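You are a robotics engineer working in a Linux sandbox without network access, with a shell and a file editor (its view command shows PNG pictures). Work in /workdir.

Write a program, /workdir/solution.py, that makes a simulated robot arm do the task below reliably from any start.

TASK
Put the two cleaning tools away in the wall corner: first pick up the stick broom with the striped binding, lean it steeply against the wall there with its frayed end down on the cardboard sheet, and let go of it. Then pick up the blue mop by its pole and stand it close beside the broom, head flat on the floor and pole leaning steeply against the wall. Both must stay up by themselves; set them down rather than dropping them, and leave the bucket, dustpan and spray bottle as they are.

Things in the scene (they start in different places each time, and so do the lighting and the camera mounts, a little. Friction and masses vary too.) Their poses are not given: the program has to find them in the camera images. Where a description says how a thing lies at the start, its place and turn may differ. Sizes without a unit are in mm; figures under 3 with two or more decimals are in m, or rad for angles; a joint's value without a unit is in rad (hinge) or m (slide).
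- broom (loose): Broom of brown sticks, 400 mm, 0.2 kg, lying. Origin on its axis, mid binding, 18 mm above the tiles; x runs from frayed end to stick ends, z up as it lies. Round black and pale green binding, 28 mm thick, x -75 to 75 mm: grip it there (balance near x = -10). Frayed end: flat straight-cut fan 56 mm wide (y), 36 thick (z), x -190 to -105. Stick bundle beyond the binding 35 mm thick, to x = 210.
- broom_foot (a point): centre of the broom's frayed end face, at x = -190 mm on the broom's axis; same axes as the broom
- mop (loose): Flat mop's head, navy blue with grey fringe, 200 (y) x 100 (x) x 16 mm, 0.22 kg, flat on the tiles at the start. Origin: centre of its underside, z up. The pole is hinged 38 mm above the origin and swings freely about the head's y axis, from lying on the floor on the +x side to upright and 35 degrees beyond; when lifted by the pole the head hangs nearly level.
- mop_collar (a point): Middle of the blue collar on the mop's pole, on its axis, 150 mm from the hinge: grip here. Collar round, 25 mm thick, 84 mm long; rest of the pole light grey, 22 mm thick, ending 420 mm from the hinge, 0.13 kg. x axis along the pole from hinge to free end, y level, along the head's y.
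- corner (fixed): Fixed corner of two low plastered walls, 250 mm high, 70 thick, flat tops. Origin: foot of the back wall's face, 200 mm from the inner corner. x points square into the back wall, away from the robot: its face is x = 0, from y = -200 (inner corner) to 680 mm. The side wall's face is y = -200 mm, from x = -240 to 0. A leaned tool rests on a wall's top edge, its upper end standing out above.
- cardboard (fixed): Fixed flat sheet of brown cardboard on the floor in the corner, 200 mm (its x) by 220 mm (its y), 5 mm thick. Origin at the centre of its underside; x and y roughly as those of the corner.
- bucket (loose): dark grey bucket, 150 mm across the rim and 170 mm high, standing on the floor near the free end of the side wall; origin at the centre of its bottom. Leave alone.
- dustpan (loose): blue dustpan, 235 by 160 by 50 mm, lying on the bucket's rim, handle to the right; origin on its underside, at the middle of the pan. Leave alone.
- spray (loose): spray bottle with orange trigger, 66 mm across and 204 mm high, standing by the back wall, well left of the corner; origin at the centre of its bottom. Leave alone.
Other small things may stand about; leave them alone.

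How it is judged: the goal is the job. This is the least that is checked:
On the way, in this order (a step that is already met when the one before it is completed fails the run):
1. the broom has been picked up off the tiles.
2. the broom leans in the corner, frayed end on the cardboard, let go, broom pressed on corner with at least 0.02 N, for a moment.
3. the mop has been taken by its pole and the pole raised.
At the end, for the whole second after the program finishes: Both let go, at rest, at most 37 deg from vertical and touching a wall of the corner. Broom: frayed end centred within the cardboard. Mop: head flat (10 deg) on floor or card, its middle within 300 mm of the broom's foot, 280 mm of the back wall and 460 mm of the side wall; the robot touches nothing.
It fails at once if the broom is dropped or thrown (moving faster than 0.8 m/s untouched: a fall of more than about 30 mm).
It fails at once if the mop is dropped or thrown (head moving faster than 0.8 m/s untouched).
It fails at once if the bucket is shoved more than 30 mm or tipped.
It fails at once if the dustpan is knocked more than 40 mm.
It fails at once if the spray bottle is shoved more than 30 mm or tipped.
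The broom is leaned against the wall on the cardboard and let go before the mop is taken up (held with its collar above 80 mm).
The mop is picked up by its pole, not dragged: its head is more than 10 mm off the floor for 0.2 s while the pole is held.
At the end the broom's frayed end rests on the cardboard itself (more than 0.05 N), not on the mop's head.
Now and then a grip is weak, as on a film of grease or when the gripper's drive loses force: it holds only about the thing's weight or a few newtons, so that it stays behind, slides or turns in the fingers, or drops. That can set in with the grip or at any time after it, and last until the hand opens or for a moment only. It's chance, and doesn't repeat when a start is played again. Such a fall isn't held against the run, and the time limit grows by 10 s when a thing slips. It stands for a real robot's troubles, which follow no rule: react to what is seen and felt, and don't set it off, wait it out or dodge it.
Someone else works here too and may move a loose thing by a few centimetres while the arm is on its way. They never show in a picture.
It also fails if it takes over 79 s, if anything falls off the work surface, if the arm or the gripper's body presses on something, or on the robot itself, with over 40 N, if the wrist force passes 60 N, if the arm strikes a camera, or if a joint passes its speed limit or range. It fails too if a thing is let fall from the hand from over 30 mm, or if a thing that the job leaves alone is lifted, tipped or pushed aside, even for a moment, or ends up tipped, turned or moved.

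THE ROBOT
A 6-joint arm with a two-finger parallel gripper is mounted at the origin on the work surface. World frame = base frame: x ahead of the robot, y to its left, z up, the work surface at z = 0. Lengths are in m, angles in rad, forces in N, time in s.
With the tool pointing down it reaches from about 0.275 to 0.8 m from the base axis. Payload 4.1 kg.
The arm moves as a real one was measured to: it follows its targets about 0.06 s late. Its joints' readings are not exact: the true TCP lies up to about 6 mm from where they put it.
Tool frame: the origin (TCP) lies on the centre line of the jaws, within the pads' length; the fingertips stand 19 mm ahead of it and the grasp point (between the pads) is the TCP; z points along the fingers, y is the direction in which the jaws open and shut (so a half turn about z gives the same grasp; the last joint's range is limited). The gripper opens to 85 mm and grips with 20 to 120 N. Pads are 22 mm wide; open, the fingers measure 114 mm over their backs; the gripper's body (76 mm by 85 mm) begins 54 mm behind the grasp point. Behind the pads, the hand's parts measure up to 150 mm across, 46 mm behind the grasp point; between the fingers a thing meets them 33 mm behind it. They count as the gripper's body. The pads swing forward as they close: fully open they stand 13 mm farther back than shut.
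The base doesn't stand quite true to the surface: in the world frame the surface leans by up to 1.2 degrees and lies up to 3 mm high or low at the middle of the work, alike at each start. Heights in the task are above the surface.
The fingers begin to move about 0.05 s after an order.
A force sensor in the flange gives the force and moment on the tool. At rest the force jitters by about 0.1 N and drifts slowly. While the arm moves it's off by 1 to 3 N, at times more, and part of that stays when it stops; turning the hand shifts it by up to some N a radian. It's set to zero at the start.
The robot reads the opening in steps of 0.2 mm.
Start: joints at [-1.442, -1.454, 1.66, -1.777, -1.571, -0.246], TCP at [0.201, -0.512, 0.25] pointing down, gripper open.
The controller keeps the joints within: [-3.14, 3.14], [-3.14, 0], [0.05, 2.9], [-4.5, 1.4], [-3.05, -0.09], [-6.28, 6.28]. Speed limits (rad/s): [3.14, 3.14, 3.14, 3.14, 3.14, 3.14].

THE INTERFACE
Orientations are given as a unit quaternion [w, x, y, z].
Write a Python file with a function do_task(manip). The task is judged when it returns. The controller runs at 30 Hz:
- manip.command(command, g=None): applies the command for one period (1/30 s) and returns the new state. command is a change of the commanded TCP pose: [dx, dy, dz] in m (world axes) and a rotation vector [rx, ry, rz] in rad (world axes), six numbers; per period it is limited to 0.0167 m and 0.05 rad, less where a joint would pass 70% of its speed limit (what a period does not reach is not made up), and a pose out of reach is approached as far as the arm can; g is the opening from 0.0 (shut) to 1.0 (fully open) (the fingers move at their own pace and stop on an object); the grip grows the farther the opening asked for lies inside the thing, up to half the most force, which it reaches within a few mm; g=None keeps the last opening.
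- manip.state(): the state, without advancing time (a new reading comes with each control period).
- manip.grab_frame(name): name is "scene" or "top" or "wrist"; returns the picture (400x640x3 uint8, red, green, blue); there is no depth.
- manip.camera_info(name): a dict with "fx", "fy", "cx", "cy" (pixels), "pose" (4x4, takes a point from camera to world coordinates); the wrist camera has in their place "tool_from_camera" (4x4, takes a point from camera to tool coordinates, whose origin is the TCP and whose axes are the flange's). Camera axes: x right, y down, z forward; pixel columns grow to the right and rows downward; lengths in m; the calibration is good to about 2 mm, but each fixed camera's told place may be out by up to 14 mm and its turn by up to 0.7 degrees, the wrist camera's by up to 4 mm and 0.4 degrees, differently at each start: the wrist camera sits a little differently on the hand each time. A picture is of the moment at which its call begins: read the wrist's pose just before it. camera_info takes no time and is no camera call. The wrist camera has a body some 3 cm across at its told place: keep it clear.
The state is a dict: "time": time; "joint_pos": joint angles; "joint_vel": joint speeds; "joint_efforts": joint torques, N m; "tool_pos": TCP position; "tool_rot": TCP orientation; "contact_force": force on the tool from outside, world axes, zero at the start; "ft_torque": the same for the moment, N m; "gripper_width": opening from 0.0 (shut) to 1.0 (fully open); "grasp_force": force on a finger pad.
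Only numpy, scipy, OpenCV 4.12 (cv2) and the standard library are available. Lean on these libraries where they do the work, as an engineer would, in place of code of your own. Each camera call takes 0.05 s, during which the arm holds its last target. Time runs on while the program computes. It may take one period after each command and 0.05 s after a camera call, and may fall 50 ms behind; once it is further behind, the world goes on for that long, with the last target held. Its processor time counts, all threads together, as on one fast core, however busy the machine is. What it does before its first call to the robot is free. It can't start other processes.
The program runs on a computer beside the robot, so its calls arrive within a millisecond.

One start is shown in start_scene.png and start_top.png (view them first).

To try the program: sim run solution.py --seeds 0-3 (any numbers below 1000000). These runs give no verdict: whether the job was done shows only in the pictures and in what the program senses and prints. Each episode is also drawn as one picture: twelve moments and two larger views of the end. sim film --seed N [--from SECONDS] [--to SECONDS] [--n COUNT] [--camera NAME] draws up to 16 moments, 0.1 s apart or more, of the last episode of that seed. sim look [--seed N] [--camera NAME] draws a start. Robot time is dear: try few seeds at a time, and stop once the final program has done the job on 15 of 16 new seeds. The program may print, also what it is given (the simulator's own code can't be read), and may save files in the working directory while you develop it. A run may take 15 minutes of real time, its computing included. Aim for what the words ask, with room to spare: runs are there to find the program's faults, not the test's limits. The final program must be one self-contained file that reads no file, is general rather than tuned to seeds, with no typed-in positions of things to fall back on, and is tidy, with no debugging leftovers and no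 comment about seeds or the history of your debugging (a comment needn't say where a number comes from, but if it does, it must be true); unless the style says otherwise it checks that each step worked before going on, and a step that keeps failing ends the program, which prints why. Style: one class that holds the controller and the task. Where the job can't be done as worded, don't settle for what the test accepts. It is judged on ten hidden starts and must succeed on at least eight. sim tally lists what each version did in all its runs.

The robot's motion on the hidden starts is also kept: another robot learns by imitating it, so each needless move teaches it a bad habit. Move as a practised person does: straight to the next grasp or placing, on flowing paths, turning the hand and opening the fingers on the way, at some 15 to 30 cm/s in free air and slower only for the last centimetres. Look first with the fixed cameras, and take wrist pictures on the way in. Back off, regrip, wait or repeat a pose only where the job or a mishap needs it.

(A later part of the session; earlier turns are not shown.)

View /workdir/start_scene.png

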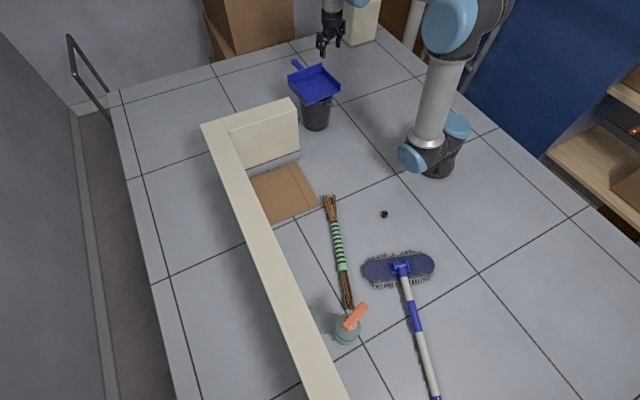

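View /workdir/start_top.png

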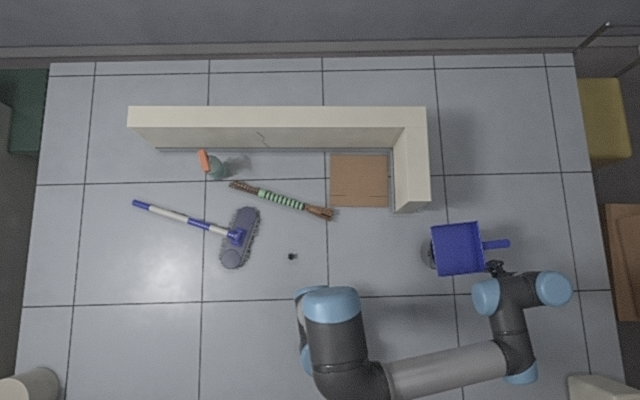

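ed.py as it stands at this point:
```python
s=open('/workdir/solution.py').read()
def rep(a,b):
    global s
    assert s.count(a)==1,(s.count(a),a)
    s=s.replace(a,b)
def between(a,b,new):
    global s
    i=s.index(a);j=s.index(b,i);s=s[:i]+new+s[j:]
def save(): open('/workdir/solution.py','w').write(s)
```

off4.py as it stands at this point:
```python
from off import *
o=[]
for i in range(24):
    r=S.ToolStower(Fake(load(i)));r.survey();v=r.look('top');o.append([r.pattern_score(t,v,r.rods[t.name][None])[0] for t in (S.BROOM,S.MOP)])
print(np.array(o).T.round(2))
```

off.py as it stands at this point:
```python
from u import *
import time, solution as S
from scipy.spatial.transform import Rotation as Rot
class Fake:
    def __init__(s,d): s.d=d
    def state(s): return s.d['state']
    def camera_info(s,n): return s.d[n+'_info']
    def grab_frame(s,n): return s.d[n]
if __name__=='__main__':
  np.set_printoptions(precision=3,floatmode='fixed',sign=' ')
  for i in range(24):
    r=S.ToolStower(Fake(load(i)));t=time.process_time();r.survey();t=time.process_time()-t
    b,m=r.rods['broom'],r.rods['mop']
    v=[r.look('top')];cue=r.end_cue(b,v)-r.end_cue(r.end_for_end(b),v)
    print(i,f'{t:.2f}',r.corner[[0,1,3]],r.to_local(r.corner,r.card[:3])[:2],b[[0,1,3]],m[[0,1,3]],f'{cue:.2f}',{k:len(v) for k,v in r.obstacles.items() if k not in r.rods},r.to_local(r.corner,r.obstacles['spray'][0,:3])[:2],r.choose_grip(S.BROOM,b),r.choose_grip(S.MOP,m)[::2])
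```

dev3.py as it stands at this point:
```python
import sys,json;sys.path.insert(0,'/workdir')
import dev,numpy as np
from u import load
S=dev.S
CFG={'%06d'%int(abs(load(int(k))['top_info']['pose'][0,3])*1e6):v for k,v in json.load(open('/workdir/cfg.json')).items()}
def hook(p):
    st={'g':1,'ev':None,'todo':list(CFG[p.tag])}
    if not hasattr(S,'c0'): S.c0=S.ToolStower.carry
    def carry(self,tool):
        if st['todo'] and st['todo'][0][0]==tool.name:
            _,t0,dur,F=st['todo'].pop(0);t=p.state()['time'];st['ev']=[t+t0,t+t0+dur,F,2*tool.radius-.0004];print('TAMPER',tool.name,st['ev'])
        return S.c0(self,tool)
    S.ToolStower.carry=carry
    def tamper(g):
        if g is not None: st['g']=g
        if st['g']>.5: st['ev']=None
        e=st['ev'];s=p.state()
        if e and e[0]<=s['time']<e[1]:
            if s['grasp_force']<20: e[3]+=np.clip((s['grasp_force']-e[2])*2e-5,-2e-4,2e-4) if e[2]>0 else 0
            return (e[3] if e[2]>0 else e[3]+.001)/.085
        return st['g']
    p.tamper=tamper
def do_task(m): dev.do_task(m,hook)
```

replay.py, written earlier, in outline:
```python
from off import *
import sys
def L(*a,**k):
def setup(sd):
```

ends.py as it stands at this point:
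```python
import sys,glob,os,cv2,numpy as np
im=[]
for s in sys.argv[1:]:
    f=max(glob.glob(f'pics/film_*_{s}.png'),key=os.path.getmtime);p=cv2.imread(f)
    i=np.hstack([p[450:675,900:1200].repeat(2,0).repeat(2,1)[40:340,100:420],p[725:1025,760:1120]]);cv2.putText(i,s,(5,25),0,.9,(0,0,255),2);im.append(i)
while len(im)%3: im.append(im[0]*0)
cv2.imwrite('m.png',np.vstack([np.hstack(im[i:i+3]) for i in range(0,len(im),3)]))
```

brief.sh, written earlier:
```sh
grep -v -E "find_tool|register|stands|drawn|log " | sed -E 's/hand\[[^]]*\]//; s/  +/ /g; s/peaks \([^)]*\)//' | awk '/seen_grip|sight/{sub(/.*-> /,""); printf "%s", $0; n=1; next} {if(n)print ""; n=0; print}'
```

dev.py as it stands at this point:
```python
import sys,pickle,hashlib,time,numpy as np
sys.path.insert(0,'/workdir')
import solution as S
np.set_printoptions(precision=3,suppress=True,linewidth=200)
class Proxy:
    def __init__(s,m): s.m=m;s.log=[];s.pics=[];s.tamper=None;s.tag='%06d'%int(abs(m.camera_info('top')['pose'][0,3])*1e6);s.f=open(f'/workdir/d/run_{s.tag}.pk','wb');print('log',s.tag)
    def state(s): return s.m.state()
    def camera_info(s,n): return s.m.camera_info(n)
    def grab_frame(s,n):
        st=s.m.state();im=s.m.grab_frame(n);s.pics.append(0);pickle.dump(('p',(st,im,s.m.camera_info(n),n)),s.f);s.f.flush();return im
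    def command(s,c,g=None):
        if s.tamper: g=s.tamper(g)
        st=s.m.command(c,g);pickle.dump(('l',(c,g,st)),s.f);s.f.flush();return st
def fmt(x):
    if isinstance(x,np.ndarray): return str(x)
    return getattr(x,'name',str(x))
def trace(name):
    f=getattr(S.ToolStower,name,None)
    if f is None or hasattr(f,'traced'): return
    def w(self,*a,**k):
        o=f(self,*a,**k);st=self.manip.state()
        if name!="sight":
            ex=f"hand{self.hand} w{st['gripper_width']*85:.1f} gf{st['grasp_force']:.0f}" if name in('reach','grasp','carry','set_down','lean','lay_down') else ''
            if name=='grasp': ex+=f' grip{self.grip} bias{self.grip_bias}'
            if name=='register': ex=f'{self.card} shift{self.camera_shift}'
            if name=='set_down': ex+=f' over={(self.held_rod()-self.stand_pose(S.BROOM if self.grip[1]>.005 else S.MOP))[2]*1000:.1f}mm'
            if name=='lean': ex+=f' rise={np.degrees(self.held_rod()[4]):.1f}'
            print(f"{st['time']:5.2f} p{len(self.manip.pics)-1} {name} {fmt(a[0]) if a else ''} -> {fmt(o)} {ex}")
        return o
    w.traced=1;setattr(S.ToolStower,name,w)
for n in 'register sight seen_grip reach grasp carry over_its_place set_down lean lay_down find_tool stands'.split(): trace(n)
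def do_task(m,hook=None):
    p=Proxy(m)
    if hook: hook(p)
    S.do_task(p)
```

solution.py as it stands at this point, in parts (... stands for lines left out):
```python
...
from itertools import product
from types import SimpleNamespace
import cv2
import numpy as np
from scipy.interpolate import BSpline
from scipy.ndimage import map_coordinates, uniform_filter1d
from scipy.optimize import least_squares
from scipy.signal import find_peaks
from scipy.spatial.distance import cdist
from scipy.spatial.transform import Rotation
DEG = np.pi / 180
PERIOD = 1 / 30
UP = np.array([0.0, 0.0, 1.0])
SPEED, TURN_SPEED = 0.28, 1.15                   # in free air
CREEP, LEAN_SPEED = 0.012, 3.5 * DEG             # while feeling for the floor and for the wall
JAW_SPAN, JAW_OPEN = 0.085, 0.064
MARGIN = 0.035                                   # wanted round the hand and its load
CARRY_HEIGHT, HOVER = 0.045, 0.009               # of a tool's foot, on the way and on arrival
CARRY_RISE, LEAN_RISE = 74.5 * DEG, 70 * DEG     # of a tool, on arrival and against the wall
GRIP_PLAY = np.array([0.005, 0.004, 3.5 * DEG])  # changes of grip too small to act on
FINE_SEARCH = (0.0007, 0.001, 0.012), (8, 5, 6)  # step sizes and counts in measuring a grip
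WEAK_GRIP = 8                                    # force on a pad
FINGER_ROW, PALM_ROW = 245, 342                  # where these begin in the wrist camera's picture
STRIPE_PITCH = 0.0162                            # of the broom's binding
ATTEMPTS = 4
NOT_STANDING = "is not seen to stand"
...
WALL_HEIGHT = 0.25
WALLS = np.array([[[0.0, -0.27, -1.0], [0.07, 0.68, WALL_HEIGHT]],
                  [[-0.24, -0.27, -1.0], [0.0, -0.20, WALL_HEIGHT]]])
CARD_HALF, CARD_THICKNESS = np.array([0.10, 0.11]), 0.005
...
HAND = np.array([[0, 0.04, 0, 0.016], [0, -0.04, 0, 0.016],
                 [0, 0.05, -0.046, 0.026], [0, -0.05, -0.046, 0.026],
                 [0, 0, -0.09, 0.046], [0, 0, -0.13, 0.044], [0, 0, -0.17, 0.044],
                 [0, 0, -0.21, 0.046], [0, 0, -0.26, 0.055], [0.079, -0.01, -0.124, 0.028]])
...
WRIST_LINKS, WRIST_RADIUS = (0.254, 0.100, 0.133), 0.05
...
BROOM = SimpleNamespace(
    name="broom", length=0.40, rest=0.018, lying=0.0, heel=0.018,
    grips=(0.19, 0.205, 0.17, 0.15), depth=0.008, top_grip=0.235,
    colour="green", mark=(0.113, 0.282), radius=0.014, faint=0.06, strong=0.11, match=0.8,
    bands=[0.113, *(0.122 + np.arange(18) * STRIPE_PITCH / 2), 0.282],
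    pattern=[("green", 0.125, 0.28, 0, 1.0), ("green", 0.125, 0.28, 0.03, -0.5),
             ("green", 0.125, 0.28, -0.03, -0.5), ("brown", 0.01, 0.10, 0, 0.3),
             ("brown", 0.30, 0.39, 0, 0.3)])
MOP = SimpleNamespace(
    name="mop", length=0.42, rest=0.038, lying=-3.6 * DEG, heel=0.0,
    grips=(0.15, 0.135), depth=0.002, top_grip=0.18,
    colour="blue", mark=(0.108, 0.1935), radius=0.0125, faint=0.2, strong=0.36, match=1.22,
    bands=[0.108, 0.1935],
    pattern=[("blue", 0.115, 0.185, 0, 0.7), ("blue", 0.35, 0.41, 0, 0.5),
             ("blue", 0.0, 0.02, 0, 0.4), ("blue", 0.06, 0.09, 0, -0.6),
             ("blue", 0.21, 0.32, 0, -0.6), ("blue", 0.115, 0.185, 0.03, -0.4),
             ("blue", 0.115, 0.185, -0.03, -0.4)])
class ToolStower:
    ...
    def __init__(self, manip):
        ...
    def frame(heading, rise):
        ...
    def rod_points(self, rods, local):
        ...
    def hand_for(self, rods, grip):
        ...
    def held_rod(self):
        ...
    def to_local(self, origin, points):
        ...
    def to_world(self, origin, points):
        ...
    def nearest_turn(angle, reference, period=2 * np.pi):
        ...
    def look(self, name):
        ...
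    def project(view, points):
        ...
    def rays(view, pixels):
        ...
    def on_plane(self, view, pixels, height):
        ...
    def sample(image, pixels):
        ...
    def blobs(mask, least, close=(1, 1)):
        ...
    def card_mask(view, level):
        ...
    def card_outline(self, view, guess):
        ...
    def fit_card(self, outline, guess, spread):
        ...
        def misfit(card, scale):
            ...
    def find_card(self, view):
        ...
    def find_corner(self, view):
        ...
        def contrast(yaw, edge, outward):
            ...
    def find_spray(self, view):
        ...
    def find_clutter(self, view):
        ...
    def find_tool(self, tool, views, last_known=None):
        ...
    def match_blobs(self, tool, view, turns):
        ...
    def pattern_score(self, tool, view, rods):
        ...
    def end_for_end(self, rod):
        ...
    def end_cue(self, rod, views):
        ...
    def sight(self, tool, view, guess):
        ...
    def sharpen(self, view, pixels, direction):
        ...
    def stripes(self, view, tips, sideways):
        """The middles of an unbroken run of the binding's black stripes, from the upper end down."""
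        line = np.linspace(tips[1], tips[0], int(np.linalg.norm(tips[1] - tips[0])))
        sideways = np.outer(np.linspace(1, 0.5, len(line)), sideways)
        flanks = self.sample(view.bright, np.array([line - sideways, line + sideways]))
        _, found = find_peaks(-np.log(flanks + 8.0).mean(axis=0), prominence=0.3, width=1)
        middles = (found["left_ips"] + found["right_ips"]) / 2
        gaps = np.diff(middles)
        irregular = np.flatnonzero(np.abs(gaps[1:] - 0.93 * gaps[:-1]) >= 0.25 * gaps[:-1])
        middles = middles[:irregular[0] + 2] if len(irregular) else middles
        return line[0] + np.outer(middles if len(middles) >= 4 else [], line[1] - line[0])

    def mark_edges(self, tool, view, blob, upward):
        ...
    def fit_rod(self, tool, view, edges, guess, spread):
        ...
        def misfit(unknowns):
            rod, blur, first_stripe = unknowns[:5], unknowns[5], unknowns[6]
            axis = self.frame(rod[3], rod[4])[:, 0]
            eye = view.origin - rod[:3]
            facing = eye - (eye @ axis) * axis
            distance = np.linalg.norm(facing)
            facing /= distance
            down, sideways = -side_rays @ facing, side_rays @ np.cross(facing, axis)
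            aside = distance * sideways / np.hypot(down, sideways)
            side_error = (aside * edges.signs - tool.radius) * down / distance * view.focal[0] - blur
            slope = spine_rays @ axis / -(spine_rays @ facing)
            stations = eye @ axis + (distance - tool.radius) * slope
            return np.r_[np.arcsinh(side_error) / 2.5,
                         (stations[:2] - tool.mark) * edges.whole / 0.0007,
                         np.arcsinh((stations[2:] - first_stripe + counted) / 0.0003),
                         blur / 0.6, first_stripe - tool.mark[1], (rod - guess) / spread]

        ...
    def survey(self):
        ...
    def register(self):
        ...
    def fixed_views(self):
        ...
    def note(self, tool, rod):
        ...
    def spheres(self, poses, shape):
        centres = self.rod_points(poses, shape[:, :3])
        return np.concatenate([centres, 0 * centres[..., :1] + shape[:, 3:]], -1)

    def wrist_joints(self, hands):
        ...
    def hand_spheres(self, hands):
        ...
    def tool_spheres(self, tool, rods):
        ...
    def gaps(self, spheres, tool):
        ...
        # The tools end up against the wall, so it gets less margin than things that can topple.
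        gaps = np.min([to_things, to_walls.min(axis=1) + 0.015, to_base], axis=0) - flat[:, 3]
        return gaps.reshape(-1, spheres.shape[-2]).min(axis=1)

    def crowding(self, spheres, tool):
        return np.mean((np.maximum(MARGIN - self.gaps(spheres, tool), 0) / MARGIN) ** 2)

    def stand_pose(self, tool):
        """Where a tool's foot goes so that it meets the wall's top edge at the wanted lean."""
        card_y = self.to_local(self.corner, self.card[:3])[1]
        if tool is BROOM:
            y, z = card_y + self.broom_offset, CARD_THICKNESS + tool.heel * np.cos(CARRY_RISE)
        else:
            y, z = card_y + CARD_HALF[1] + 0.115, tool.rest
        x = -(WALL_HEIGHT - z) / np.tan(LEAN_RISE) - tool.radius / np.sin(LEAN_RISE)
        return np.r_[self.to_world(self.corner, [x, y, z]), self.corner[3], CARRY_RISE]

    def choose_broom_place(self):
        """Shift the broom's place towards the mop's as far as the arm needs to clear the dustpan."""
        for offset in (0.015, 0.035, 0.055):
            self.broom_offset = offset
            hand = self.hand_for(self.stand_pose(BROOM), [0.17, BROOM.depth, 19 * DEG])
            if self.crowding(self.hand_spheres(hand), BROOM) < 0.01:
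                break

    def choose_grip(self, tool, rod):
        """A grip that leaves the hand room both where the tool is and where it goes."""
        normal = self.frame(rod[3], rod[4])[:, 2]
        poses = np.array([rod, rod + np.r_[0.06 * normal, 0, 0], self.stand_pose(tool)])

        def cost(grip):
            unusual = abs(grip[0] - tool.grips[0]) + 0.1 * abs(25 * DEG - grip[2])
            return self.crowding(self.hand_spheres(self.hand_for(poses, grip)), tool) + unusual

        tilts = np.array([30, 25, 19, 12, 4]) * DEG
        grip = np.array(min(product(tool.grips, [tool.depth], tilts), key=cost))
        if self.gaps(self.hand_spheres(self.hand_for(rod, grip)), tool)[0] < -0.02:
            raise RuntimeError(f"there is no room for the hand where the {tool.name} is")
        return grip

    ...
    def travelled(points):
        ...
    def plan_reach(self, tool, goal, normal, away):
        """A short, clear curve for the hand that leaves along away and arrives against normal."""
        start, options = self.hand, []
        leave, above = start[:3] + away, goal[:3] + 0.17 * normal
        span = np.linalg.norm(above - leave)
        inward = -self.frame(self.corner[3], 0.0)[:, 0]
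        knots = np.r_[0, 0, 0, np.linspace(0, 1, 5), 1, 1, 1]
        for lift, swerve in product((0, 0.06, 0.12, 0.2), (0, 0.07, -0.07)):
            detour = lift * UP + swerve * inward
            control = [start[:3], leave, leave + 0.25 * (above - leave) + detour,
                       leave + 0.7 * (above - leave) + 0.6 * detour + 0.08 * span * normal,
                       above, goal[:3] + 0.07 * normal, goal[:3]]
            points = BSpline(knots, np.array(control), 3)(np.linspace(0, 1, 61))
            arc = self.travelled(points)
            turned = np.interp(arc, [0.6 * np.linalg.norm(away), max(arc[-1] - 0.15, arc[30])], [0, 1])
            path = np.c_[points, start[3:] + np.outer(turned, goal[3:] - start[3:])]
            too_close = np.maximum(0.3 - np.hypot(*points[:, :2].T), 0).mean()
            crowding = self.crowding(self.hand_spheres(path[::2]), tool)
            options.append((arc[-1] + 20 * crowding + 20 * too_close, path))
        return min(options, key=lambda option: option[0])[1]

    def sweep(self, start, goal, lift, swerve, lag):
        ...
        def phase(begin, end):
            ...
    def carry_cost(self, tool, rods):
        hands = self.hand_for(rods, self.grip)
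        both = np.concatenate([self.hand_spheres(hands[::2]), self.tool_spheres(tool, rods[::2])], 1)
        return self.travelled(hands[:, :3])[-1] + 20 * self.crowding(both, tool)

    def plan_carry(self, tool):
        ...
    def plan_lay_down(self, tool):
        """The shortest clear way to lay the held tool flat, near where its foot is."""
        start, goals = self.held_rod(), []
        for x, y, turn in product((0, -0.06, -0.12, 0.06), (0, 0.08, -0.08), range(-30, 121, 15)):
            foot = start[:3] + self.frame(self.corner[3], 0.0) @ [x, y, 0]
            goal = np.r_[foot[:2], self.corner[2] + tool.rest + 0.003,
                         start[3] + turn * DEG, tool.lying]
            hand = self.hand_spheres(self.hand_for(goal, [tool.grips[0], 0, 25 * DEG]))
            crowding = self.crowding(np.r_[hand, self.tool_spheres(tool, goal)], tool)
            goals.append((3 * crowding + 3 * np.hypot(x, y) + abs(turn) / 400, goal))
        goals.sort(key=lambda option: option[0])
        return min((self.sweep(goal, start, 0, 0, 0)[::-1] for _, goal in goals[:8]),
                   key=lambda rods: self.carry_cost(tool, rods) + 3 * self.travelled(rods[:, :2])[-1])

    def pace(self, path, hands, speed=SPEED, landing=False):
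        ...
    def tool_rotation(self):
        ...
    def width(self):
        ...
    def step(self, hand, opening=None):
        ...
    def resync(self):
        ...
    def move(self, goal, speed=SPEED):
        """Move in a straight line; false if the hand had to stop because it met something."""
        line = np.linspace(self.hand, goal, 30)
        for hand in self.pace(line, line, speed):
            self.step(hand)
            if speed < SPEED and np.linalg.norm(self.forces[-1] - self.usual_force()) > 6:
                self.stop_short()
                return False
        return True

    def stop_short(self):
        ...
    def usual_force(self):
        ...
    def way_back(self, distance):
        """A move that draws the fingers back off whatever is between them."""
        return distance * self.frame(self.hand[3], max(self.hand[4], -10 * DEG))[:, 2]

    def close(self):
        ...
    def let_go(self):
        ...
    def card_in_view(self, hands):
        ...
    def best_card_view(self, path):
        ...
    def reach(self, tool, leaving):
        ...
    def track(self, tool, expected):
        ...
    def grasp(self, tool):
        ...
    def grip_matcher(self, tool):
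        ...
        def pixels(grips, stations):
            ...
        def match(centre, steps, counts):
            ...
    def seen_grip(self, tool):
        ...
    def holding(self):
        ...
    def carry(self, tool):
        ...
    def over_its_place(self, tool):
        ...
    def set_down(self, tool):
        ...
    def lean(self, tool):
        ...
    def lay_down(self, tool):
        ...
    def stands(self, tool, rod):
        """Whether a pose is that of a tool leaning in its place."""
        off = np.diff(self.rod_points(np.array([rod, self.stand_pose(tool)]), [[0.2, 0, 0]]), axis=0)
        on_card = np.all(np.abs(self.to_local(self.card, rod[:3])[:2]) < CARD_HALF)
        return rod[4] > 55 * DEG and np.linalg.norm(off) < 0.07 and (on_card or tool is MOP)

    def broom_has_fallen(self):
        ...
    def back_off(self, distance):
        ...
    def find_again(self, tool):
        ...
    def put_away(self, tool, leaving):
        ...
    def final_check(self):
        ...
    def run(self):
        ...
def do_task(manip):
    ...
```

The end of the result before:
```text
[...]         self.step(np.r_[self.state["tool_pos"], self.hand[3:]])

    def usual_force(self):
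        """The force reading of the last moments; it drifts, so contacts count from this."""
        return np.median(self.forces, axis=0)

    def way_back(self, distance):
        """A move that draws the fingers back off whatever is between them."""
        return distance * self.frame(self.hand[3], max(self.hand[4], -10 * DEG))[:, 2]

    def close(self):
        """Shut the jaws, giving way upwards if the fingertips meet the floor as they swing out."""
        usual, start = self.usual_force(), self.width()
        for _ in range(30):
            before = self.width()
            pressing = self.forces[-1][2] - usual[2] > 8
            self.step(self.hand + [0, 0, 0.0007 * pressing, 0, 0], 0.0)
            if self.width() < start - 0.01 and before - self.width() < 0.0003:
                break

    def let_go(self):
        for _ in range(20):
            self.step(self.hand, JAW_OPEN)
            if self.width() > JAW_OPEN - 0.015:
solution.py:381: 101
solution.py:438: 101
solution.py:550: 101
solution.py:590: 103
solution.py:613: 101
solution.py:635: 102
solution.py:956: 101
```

```bash
cd /workdir; python3 - <<'E'
from ed import *
between("    def gaps(","    def stand_pose(",'''    def wall_gaps(self, spheres):
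        local = self.to_local(self.corner, spheres[:, :3])[:, None]
        outside = np.maximum(WALLS[:, 0] - local, local - WALLS[:, 1])
        gaps = np.linalg.norm(np.maximum(outside, 0), axis=2) + np.minimum(outside.max(axis=2), 0)
        return gaps.min(axis=1) - spheres[:, 3]

    def crowding(self, spheres, tool):
        """How far sets of spheres cut into the margin round everything but the given tool."""
        flat = spheres.reshape(-1, 4)
        others = np.vstack([item for name, item in self.obstacles.items() if name != tool.name])
        to_things = (cdist(flat[:, :3], others[:, :3]) - others[:, 3]).min(axis=1) - flat[:, 3]
        to_base = np.hypot(flat[:, 0], flat[:, 1]) - 0.13 - flat[:, 3]
        # The tools end up against the wall, so it gets less margin than things that can topple.
        gaps = np.min([to_things, to_base, self.wall_gaps(flat) + 0.015], axis=0)
        worst = gaps.reshape(-1, spheres.shape[-2]).min(axis=1)
        return np.mean((np.maximum(MARGIN - worst, 0) / MARGIN) ** 2)

''')
rep("self.gaps(self.hand_spheres(self.hand_for(rod, grip)), tool)[0] < -0.02","self.wall_gaps(self.hand_spheres(self.hand_for(rod, grip))).min() < -0.01")
rep("The middles of an unbroken run of the binding's black stripes, from the upper end down.","The middles of an unbroken run of the binding's black stripes, from the top down.")
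rep('''            side_error = (aside * edges.signs - tool.radius) * down / distance * view.focal[0] - blur
''','''            pixel_size = distance / down / view.focal[0]
            side_error = (aside * edges.signs - tool.radius) / pixel_size - blur
''')
rep("Shift the broom's place towards the mop's as far as the arm needs to clear the dustpan.","Shift the broom's place towards the mop's until the arm clears the dustpan.")
rep('''            turned = np.interp(arc, [0.6 * np.linalg.norm(away), max(arc[-1] - 0.15, arc[30])], [0, 1])
''','''            turning = [0.6 * np.linalg.norm(away), max(arc[-1] - 0.15, arc[30])]
            turned = np.interp(arc, turning, [0, 1])
''')
rep('''        both = np.concatenate([self.hand_spheres(hands[::2]), self.tool_spheres(tool, rods[::2])], 1)
        return self.travelled(hands[:, :3])[-1] + 20 * self.crowding(both, tool)''','''        both = np.hstack([self.hand_spheres(hands[::2]), self.tool_spheres(tool, rods[::2])])
        return self.travelled(hands[:, :3])[-1] + 20 * self.crowding(both, tool)''')
rep('''        return min((self.sweep(goal, start, 0, 0, 0)[::-1] for _, goal in goals[:8]),
                   key=lambda rods: self.carry_cost(tool, rods) + 3 * self.travelled(rods[:, :2])[-1])
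''','''
        def cost(rods):
            return self.carry_cost(tool, rods) + 3 * self.travelled(rods[:, :2])[-1]

        return min((self.sweep(goal, start, 0, 0, 0)[::-1] for _, goal in goals[:8]), key=cost)
''')
rep('''        off = np.diff(self.rod_points(np.array([rod, self.stand_pose(tool)]), [[0.2, 0, 0]]), axis=0)
''','''        middle = [[tool.length / 2, 0, 0]]
        off = self.rod_points(rod, middle) - self.rod_points(self.stand_pose(tool), middle)
''')
rep("np.concatenate([centres, 0 * centres[..., :1] + shape[:, 3:]], -1)","np.concatenate([centres, np.zeros_like(centres[..., :1]) + shape[:, 3:]], -1)")
rep('''        """Move in a straight line; false if the hand had to stop because it met something."""''','''        """Move in a straight line; a slow move stops, and returns false, if it meets something."""''')
save()
E
python3 off4.py; python3 off.py | cut -c1-8,95-230 | head -24 | awk '{print}' | cut -c1-110 | tail -8
sed -i 's/ find_tool stands/ find_tool/; s/if name!="sight":/if name not in ("sight","seen_grip") or (name=="seen_grip" and (o is None or np.any(abs(o-self.grip)>S.GRIP_PLAY))):/' dev.py; sed -i 's/find_tool|//' brief.sh
echo '{"22":[["broom",0.7,0.3,0],["mop",0.7,0.3,0]],"23":[["broom",1.3,0.3,0],["mop",1.5,0.3,0]],"9":[["mop",2.6,0.3,0]]}' > cfg.json; sim run dev3.py --seeds 9,22,23 | tee last.txt | sh brief.sh
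```

```text
[[1.5  1.44 1.5  1.44 1.43 1.48 1.2  1.4  1.48 1.48 1.39 1.47 1.49 1.43 1.48 1.4  1.48 1.42 1.4  1.31 1.4  1.41 1.47 1.42]
 [1.51 1.51 1.37 1.44 1.51 1.33 1.49 1.5  1.49 1.51 1.47 1.52 1.52 1.46 1.51 1.45 1.52 1.47 1.53 1.47 1.53 1.41 1.5  1.52]]
16 0.07 .26 {'spray': 20, 'dustpan': 61, 'small': 1} [-0.101  0.454] [ 0.170  0.008  0.332] [ 0.150  0.436]
17 0.07 .36 {'spray': 20, 'dustpan': 65, 'small': 0} [-0.090  0.457] [ 0.190  0.008  0.436] [ 0.150  0.436]
18 0.08 .47 {'spray': 21, 'dustpan': 57, 'small': 1} [-0.087  0.448] [ 0.150  0.008  0.524] [ 0.150  0.436]
19 0.08 .22 {'spray': 20, 'dustpan': 60, 'small': 0} [-0.095  0.444] [ 0.190  0.008  0.436] [ 0.150  0.436]
20 0.07 .31 {'spray': 20, 'dustpan': 60, 'small': 2} [-0.089  0.454] [ 0.150  0.008  0.524] [ 0.150  0.436]
21 0.08 .35 {'spray': 20, 'dustpan': 64, 'small': 0} [-0.099  0.461] [ 0.190  0.008  0.436] [ 0.150  0.436]
22 0.07 .13 {'spray': 20, 'dustpan': 65, 'small': 2} [-0.088  0.457] [ 0.190  0.008  0.436] [ 0.150  0.436]
23 0.08 .27 {'spray': 20, 'dustpan': 66, 'small': 0} [-0.091  0.463] [ 0.170  0.008  0.436] [ 0.150  0.436]
seed 9: ran (28.47 s, 0.23 s of it while the program computed)
 : {'wrist_N': 6.1, 'joint_speed': 0.51}; upsets: ['broom was moved 22 mm at 3.1 s']
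 printed:
 0.12 p0 find_tool broom -> [ 0.5254 -0.1469 0.018 1.5184 -0. ] 
 0.12 p0 find_tool mop -> [ 0.4325 0.2659 0.038 1.1519 -0.0628] 
 4.75 p4 reach broom -> True w63.9 gf0
 5.17 p5 grasp broom -> True w26.0 gf59 grip[0.19 0.008 0.4363] bias[-0.0028 -0.003 0.024 ]
 8.58 p8 carry broom -> None w26.0 gf59
 8.63 p9 over_its_place broom -> True 
 9.20 p9 set_down broom -> True w26.0 gf60 over=3.0mm
 9.90 p9 lean broom -> None w26.0 gf60 rise=71.5
 14.35 p12 reach mop -> True w63.9 gf0
 14.80 p13 grasp mop -> True w23.2 gf59 grip[0.15 0.002 0.4363] bias[ 0.0021 0. -0.024 ]
 14.90 p15 find_tool broom -> [ 0.6463 -0.1757 0.0197 -0.3665 1.2566] 
 TAMPER mop [17.5, 17.8, 0, 0.0246]
 17.61 p18 carry mop -> None w25.5 gf0
 17.66 p19 over_its_place mop -> False 
[0.1511 0.002 0.4983] 
 17.99 p20 lay_down mop -> None w9.9 gf0
 The mop slipped; trying again.
 20.04 p23 find_tool mop -> [0.6101 0.0043 0.0397 0. 1.0891] 
 22.06 p26 reach mop -> True w63.9 gf0
 22.51 p27 grasp mop -> True w23.2 gf59 grip[0.15 0.002 0.4363] bias[ 0.0021 0. -0.036 ]
 22.61 p29 find_tool broom -> [ 0.6277 -0.1761 0.0197 -0.3142 1.1519] 
 24.18 p32 carry mop -> None w23.2 gf59
 24.23 p33 over_its_place mop -> True 
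 24.99 p33 set_down mop -> True w23.2 gf59 over=0.4mm
 25.62 p33 lean mop -> None w23.2 gf59 rise=71.7
 27.12 p35 find_tool broom -> [ 0.6471 -0.1719 0.0197 -0.4189 1.2566] 
 The broom and the mop stand against the wall.
seed 22: ran (35.94 s, 0.24 s of it while the program computed)
 : {'wrist_N': 9.67, 'joint_speed': 0.45}
 printed:
 0.12 p0 find_tool broom -> [ 0.5044 -0.1286 0.018 1.5184 -0. ] 
 0.12 p0 find_tool mop -> [ 0.3498 0.3062 0.038 1.4137 -0.0628] 
 4.78 p4 reach broom -> True w63.9 gf0
 5.20 p5 grasp broom -> True w26.0 gf59 grip[0.19 0.008 0.4363] bias[-0.0028 -0.002 0.024 ]
 TAMPER broom [5.9, 6.2, 0, 0.0276]
 6.08 p6 carry broom -> None w28.6 gf0
[0.1804 0.014 0.6723] 
 6.13 p7 over_its_place broom -> False 
None 
 6.44 p8 lay_down broom -> None w7.9 gf0
 The broom slipped; trying again.
 10.68 p12 reach broom -> True w63.9 gf0
 11.09 p13 grasp broom -> True w26.0 gf59 grip[0.17 0.008 0.5236] bias[-0.0021 -0.001 0.024 ]
 14.74 p16 carry broom -> None w26.0 gf60
 14.79 p17 over_its_place broom -> True 
 15.36 p17 set_down broom -> True w26.0 gf60 over=2.9mm
 16.46 p17 lean broom -> None w26.0 gf60 rise=70.1
 21.31 p20 reach mop -> True w63.9 gf0
 21.76 p21 grasp mop -> True w23.2 gf59 grip[0.15 0.002 0.4363] bias[ 0.0014 0.001 -0.024 ]
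 21.86 p23 find_tool broom -> [ 0.5605 -0.2443 0.0159 -0.3665 1.1519] 
 TAMPER mop [22.5583, 22.8583, 0, 0.0246]
 22.66 p23 carry mop -> None w25.5 gf0
 22.71 p24 over_its_place mop -> False 
[0.1401 0.003 0.5843] 
 23.04 p25 lay_down mop -> None w9.9 gf0
 The mop slipped; trying again.
 27.04 p29 reach mop -> True w63.9 gf0
 27.49 p30 grasp mop -> True w23.2 gf59 grip[0.15 0.002 0.4363] bias[ 0. 0. -0.012]
 27.59 p32 find_tool broom -> [ 0.5611 -0.2445 0.0159 -0.3665 1.1519] 
 31.34 p37 carry mop -> None w23.2 gf59
 31.39 p38 over_its_place mop -> True 
 32.09 p38 set_down mop -> True w23.2 gf59 over=1.2mm
 33.09 p38 lean mop -> None w23.2 gf59 rise=70.4
 34.59 p40 find_tool broom -> [ 0.5603 -0.2442 0.0159 -0.3665 1.1519] 
 The broom and the mop stand against the wall.
seed 23: ran (10.45 s, 0.12 s of it while the program computed)
 : {'wrist_N': 5.75, 'joint_speed': 0.35}; upsets: ['broom was moved 27 mm at 2.9 s']
 printed:
 0.11 p0 find_tool broom -> [ 0.6105 -0.0839 0.018 1.6755 -0. ] 
 0.11 p0 find_tool mop -> [ 0.3715 0.2558 0.038 1.5708 -0.0628] 
 4.94 p4 reach broom -> True w63.9 gf0
 5.36 p5 grasp broom -> True w25.8 gf59 grip[0.15 0.008 0.0698] bias[ 0.0007 0. -0.024 ]
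 TAMPER broom [6.6583, 6.9582999999999995, 0, 0.0276]
 6.81 p6 carry broom -> None w28.6 gf0
[0.1636 0.016 0.0458] 
 6.86 p7 over_its_place broom -> False 
[0.1979 0.028 0.1078] 
 7.17 p8 lay_down broom -> None w7.9 gf0
 The broom slipped; trying again.
 Giving up: there is no room for the hand where the broom is.
3 run
```

```bash
cd /workdir; f=$(ls -t pics/film_*_23.png|head -1); cp $f m.png; python3 - <<'E'
from replay import *
r,put,pics=setup('23');print(len(pics),[p[3] for p in pics[7:]],r.corner)
put(4);b=r.sight(S.BROOM,r.look('wrist'),r.rods['broom']);print(b,r.to_local(r.corner,r.rod_points(b,[[0,0,0],[.19,0,0],[.4,0,0]])))
put(9);print(r.hand);b=r.sight(S.BROOM,r.look('wrist'),np.r_[.58,-.1,.02,1.2,0]);print(b)
if b is not None: print(r.to_local(r.corner,r.rod_points(b,[[0,0,0],[.19,0,0],[.4,0,0]])))
E
```

View /workdir/m.png

```text
10 ['wrist', 'wrist', 'wrist'] [ 0.707 -0.201  0.004 -0.125]
[ 0.626 -0.059  0.025  1.668 -0.006] [[-0.098  0.131  0.020]
 [-0.140  0.317  0.019]
 [-0.186  0.521  0.018]]
[ 0.606 -0.118  0.331  1.402  0.924]
[ 0.658 -0.093  0.021  1.359 -0.010]
[[-0.062  0.102  0.016]
 [-0.045  0.291  0.014]
 [-0.027  0.500  0.012]]
```

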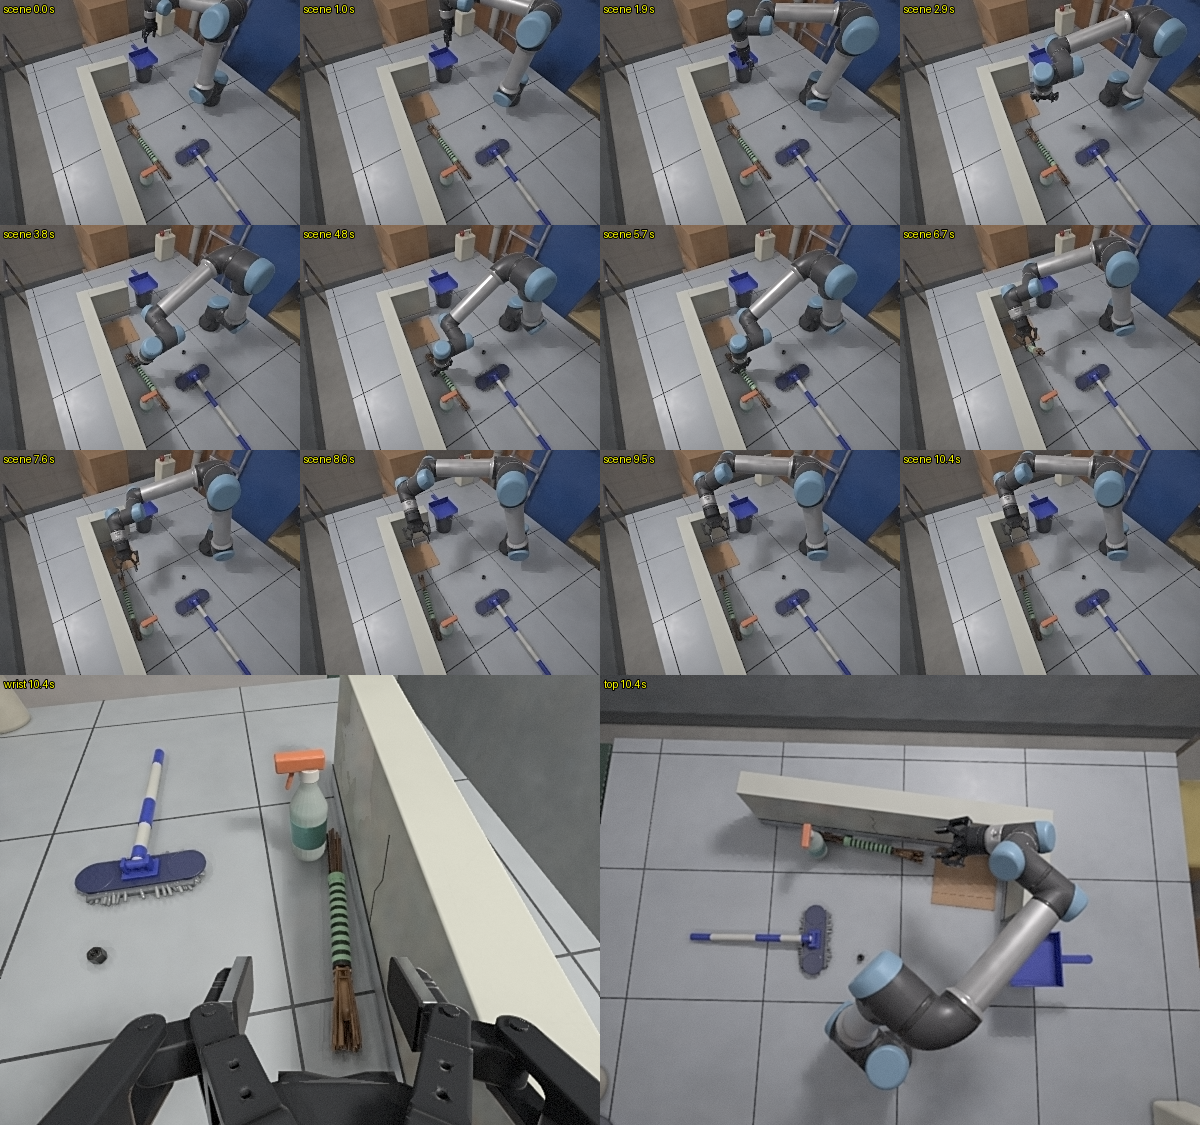

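```bash
cd /workdir; python3 - <<'E'
from ed import *
rep('''        return distance * self.frame(self.hand[3], max(self.hand[4], -10 * DEG))[:, 2]''','''        pitch = np.clip(self.hand[4], -10 * DEG, 42 * DEG)
        return distance * self.frame(self.hand[3], pitch)[:, 2]''')
rep("a slow move stops, and returns false, if it meets something.","a slow move stops and returns false if it is blocked.")
save()
E
awk 'length>100{print FNR": "length}' solution.py; sim run solution.py --seeds 23,1000-1007 | grep -v -E "drawn|printed" | sed -E 's/peaks \([^)]*\)//'; python3 ends.py 23 1000 1001 1002 1003 1004 1005 1006 1007
```

View /workdir/m.png

```text
seed 23: ran (24.53 s, 0.05 s of it while the program computed)
  : {'wrist_N': 6.24, 'joint_speed': 0.45}; upsets: ['broom was moved 27 mm at 2.9 s']
    The broom and the mop stand against the wall.
seed 1000: ran (27.72 s, 0.05 s of it while the program computed)
  : {'wrist_N': 6.43, 'joint_speed': 0.42}; upsets: ['broom was moved 30 mm at 2.1 s']
    The broom slipped; trying again.
    The broom and the mop stand against the wall.
seed 1001: ran (23.27 s, 0.05 s of it while the program computed)
  : {'wrist_N': 5.83, 'joint_speed': 0.44}; upsets: ['broom was moved 31 mm at 2.4 s']
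    The broom and the mop stand against the wall.
seed 1002: ran (22.97 s, 0.05 s of it while the program computed)
  : {'wrist_N': 6.05, 'joint_speed': 0.36}
    The broom and the mop stand against the wall.
seed 1003: ran (24.77 s, 0.05 s of it while the program computed)
  : {'wrist_N': 8.44, 'joint_speed': 0.46}; upsets: ['broom was moved 34 mm at 2.6 s']
    The broom and the mop stand against the wall.
seed 1004: ran (22.52 s)
  : {'wrist_N': 7.79, 'joint_speed': 0.34}; upsets: ['broom was moved 32 mm at 2.2 s']
    The broom and the mop stand against the wall.
seed 1005: ran (22.43 s, 0.08 s of it while the program computed)
  : {'wrist_N': 8.61, 'joint_speed': 0.46}
    The broom and the mop stand against the wall.
seed 1006: ran (23.13 s, 0.05 s of it while the program computed)
  : {'wrist_N': 6.1, 'joint_speed': 0.43}; upsets: ['broom was moved 27 mm at 2.5 s']
    The broom and the mop stand against the wall.
seed 1007: ran (22.81 s, 0.06 s of it while the program computed)
  : {'wrist_N': 7.27, 'joint_speed': 0.41}; upsets: ['broom was moved 19 mm at 2.7 s']
    The broom and the mop stand against the wall.
9 run
```

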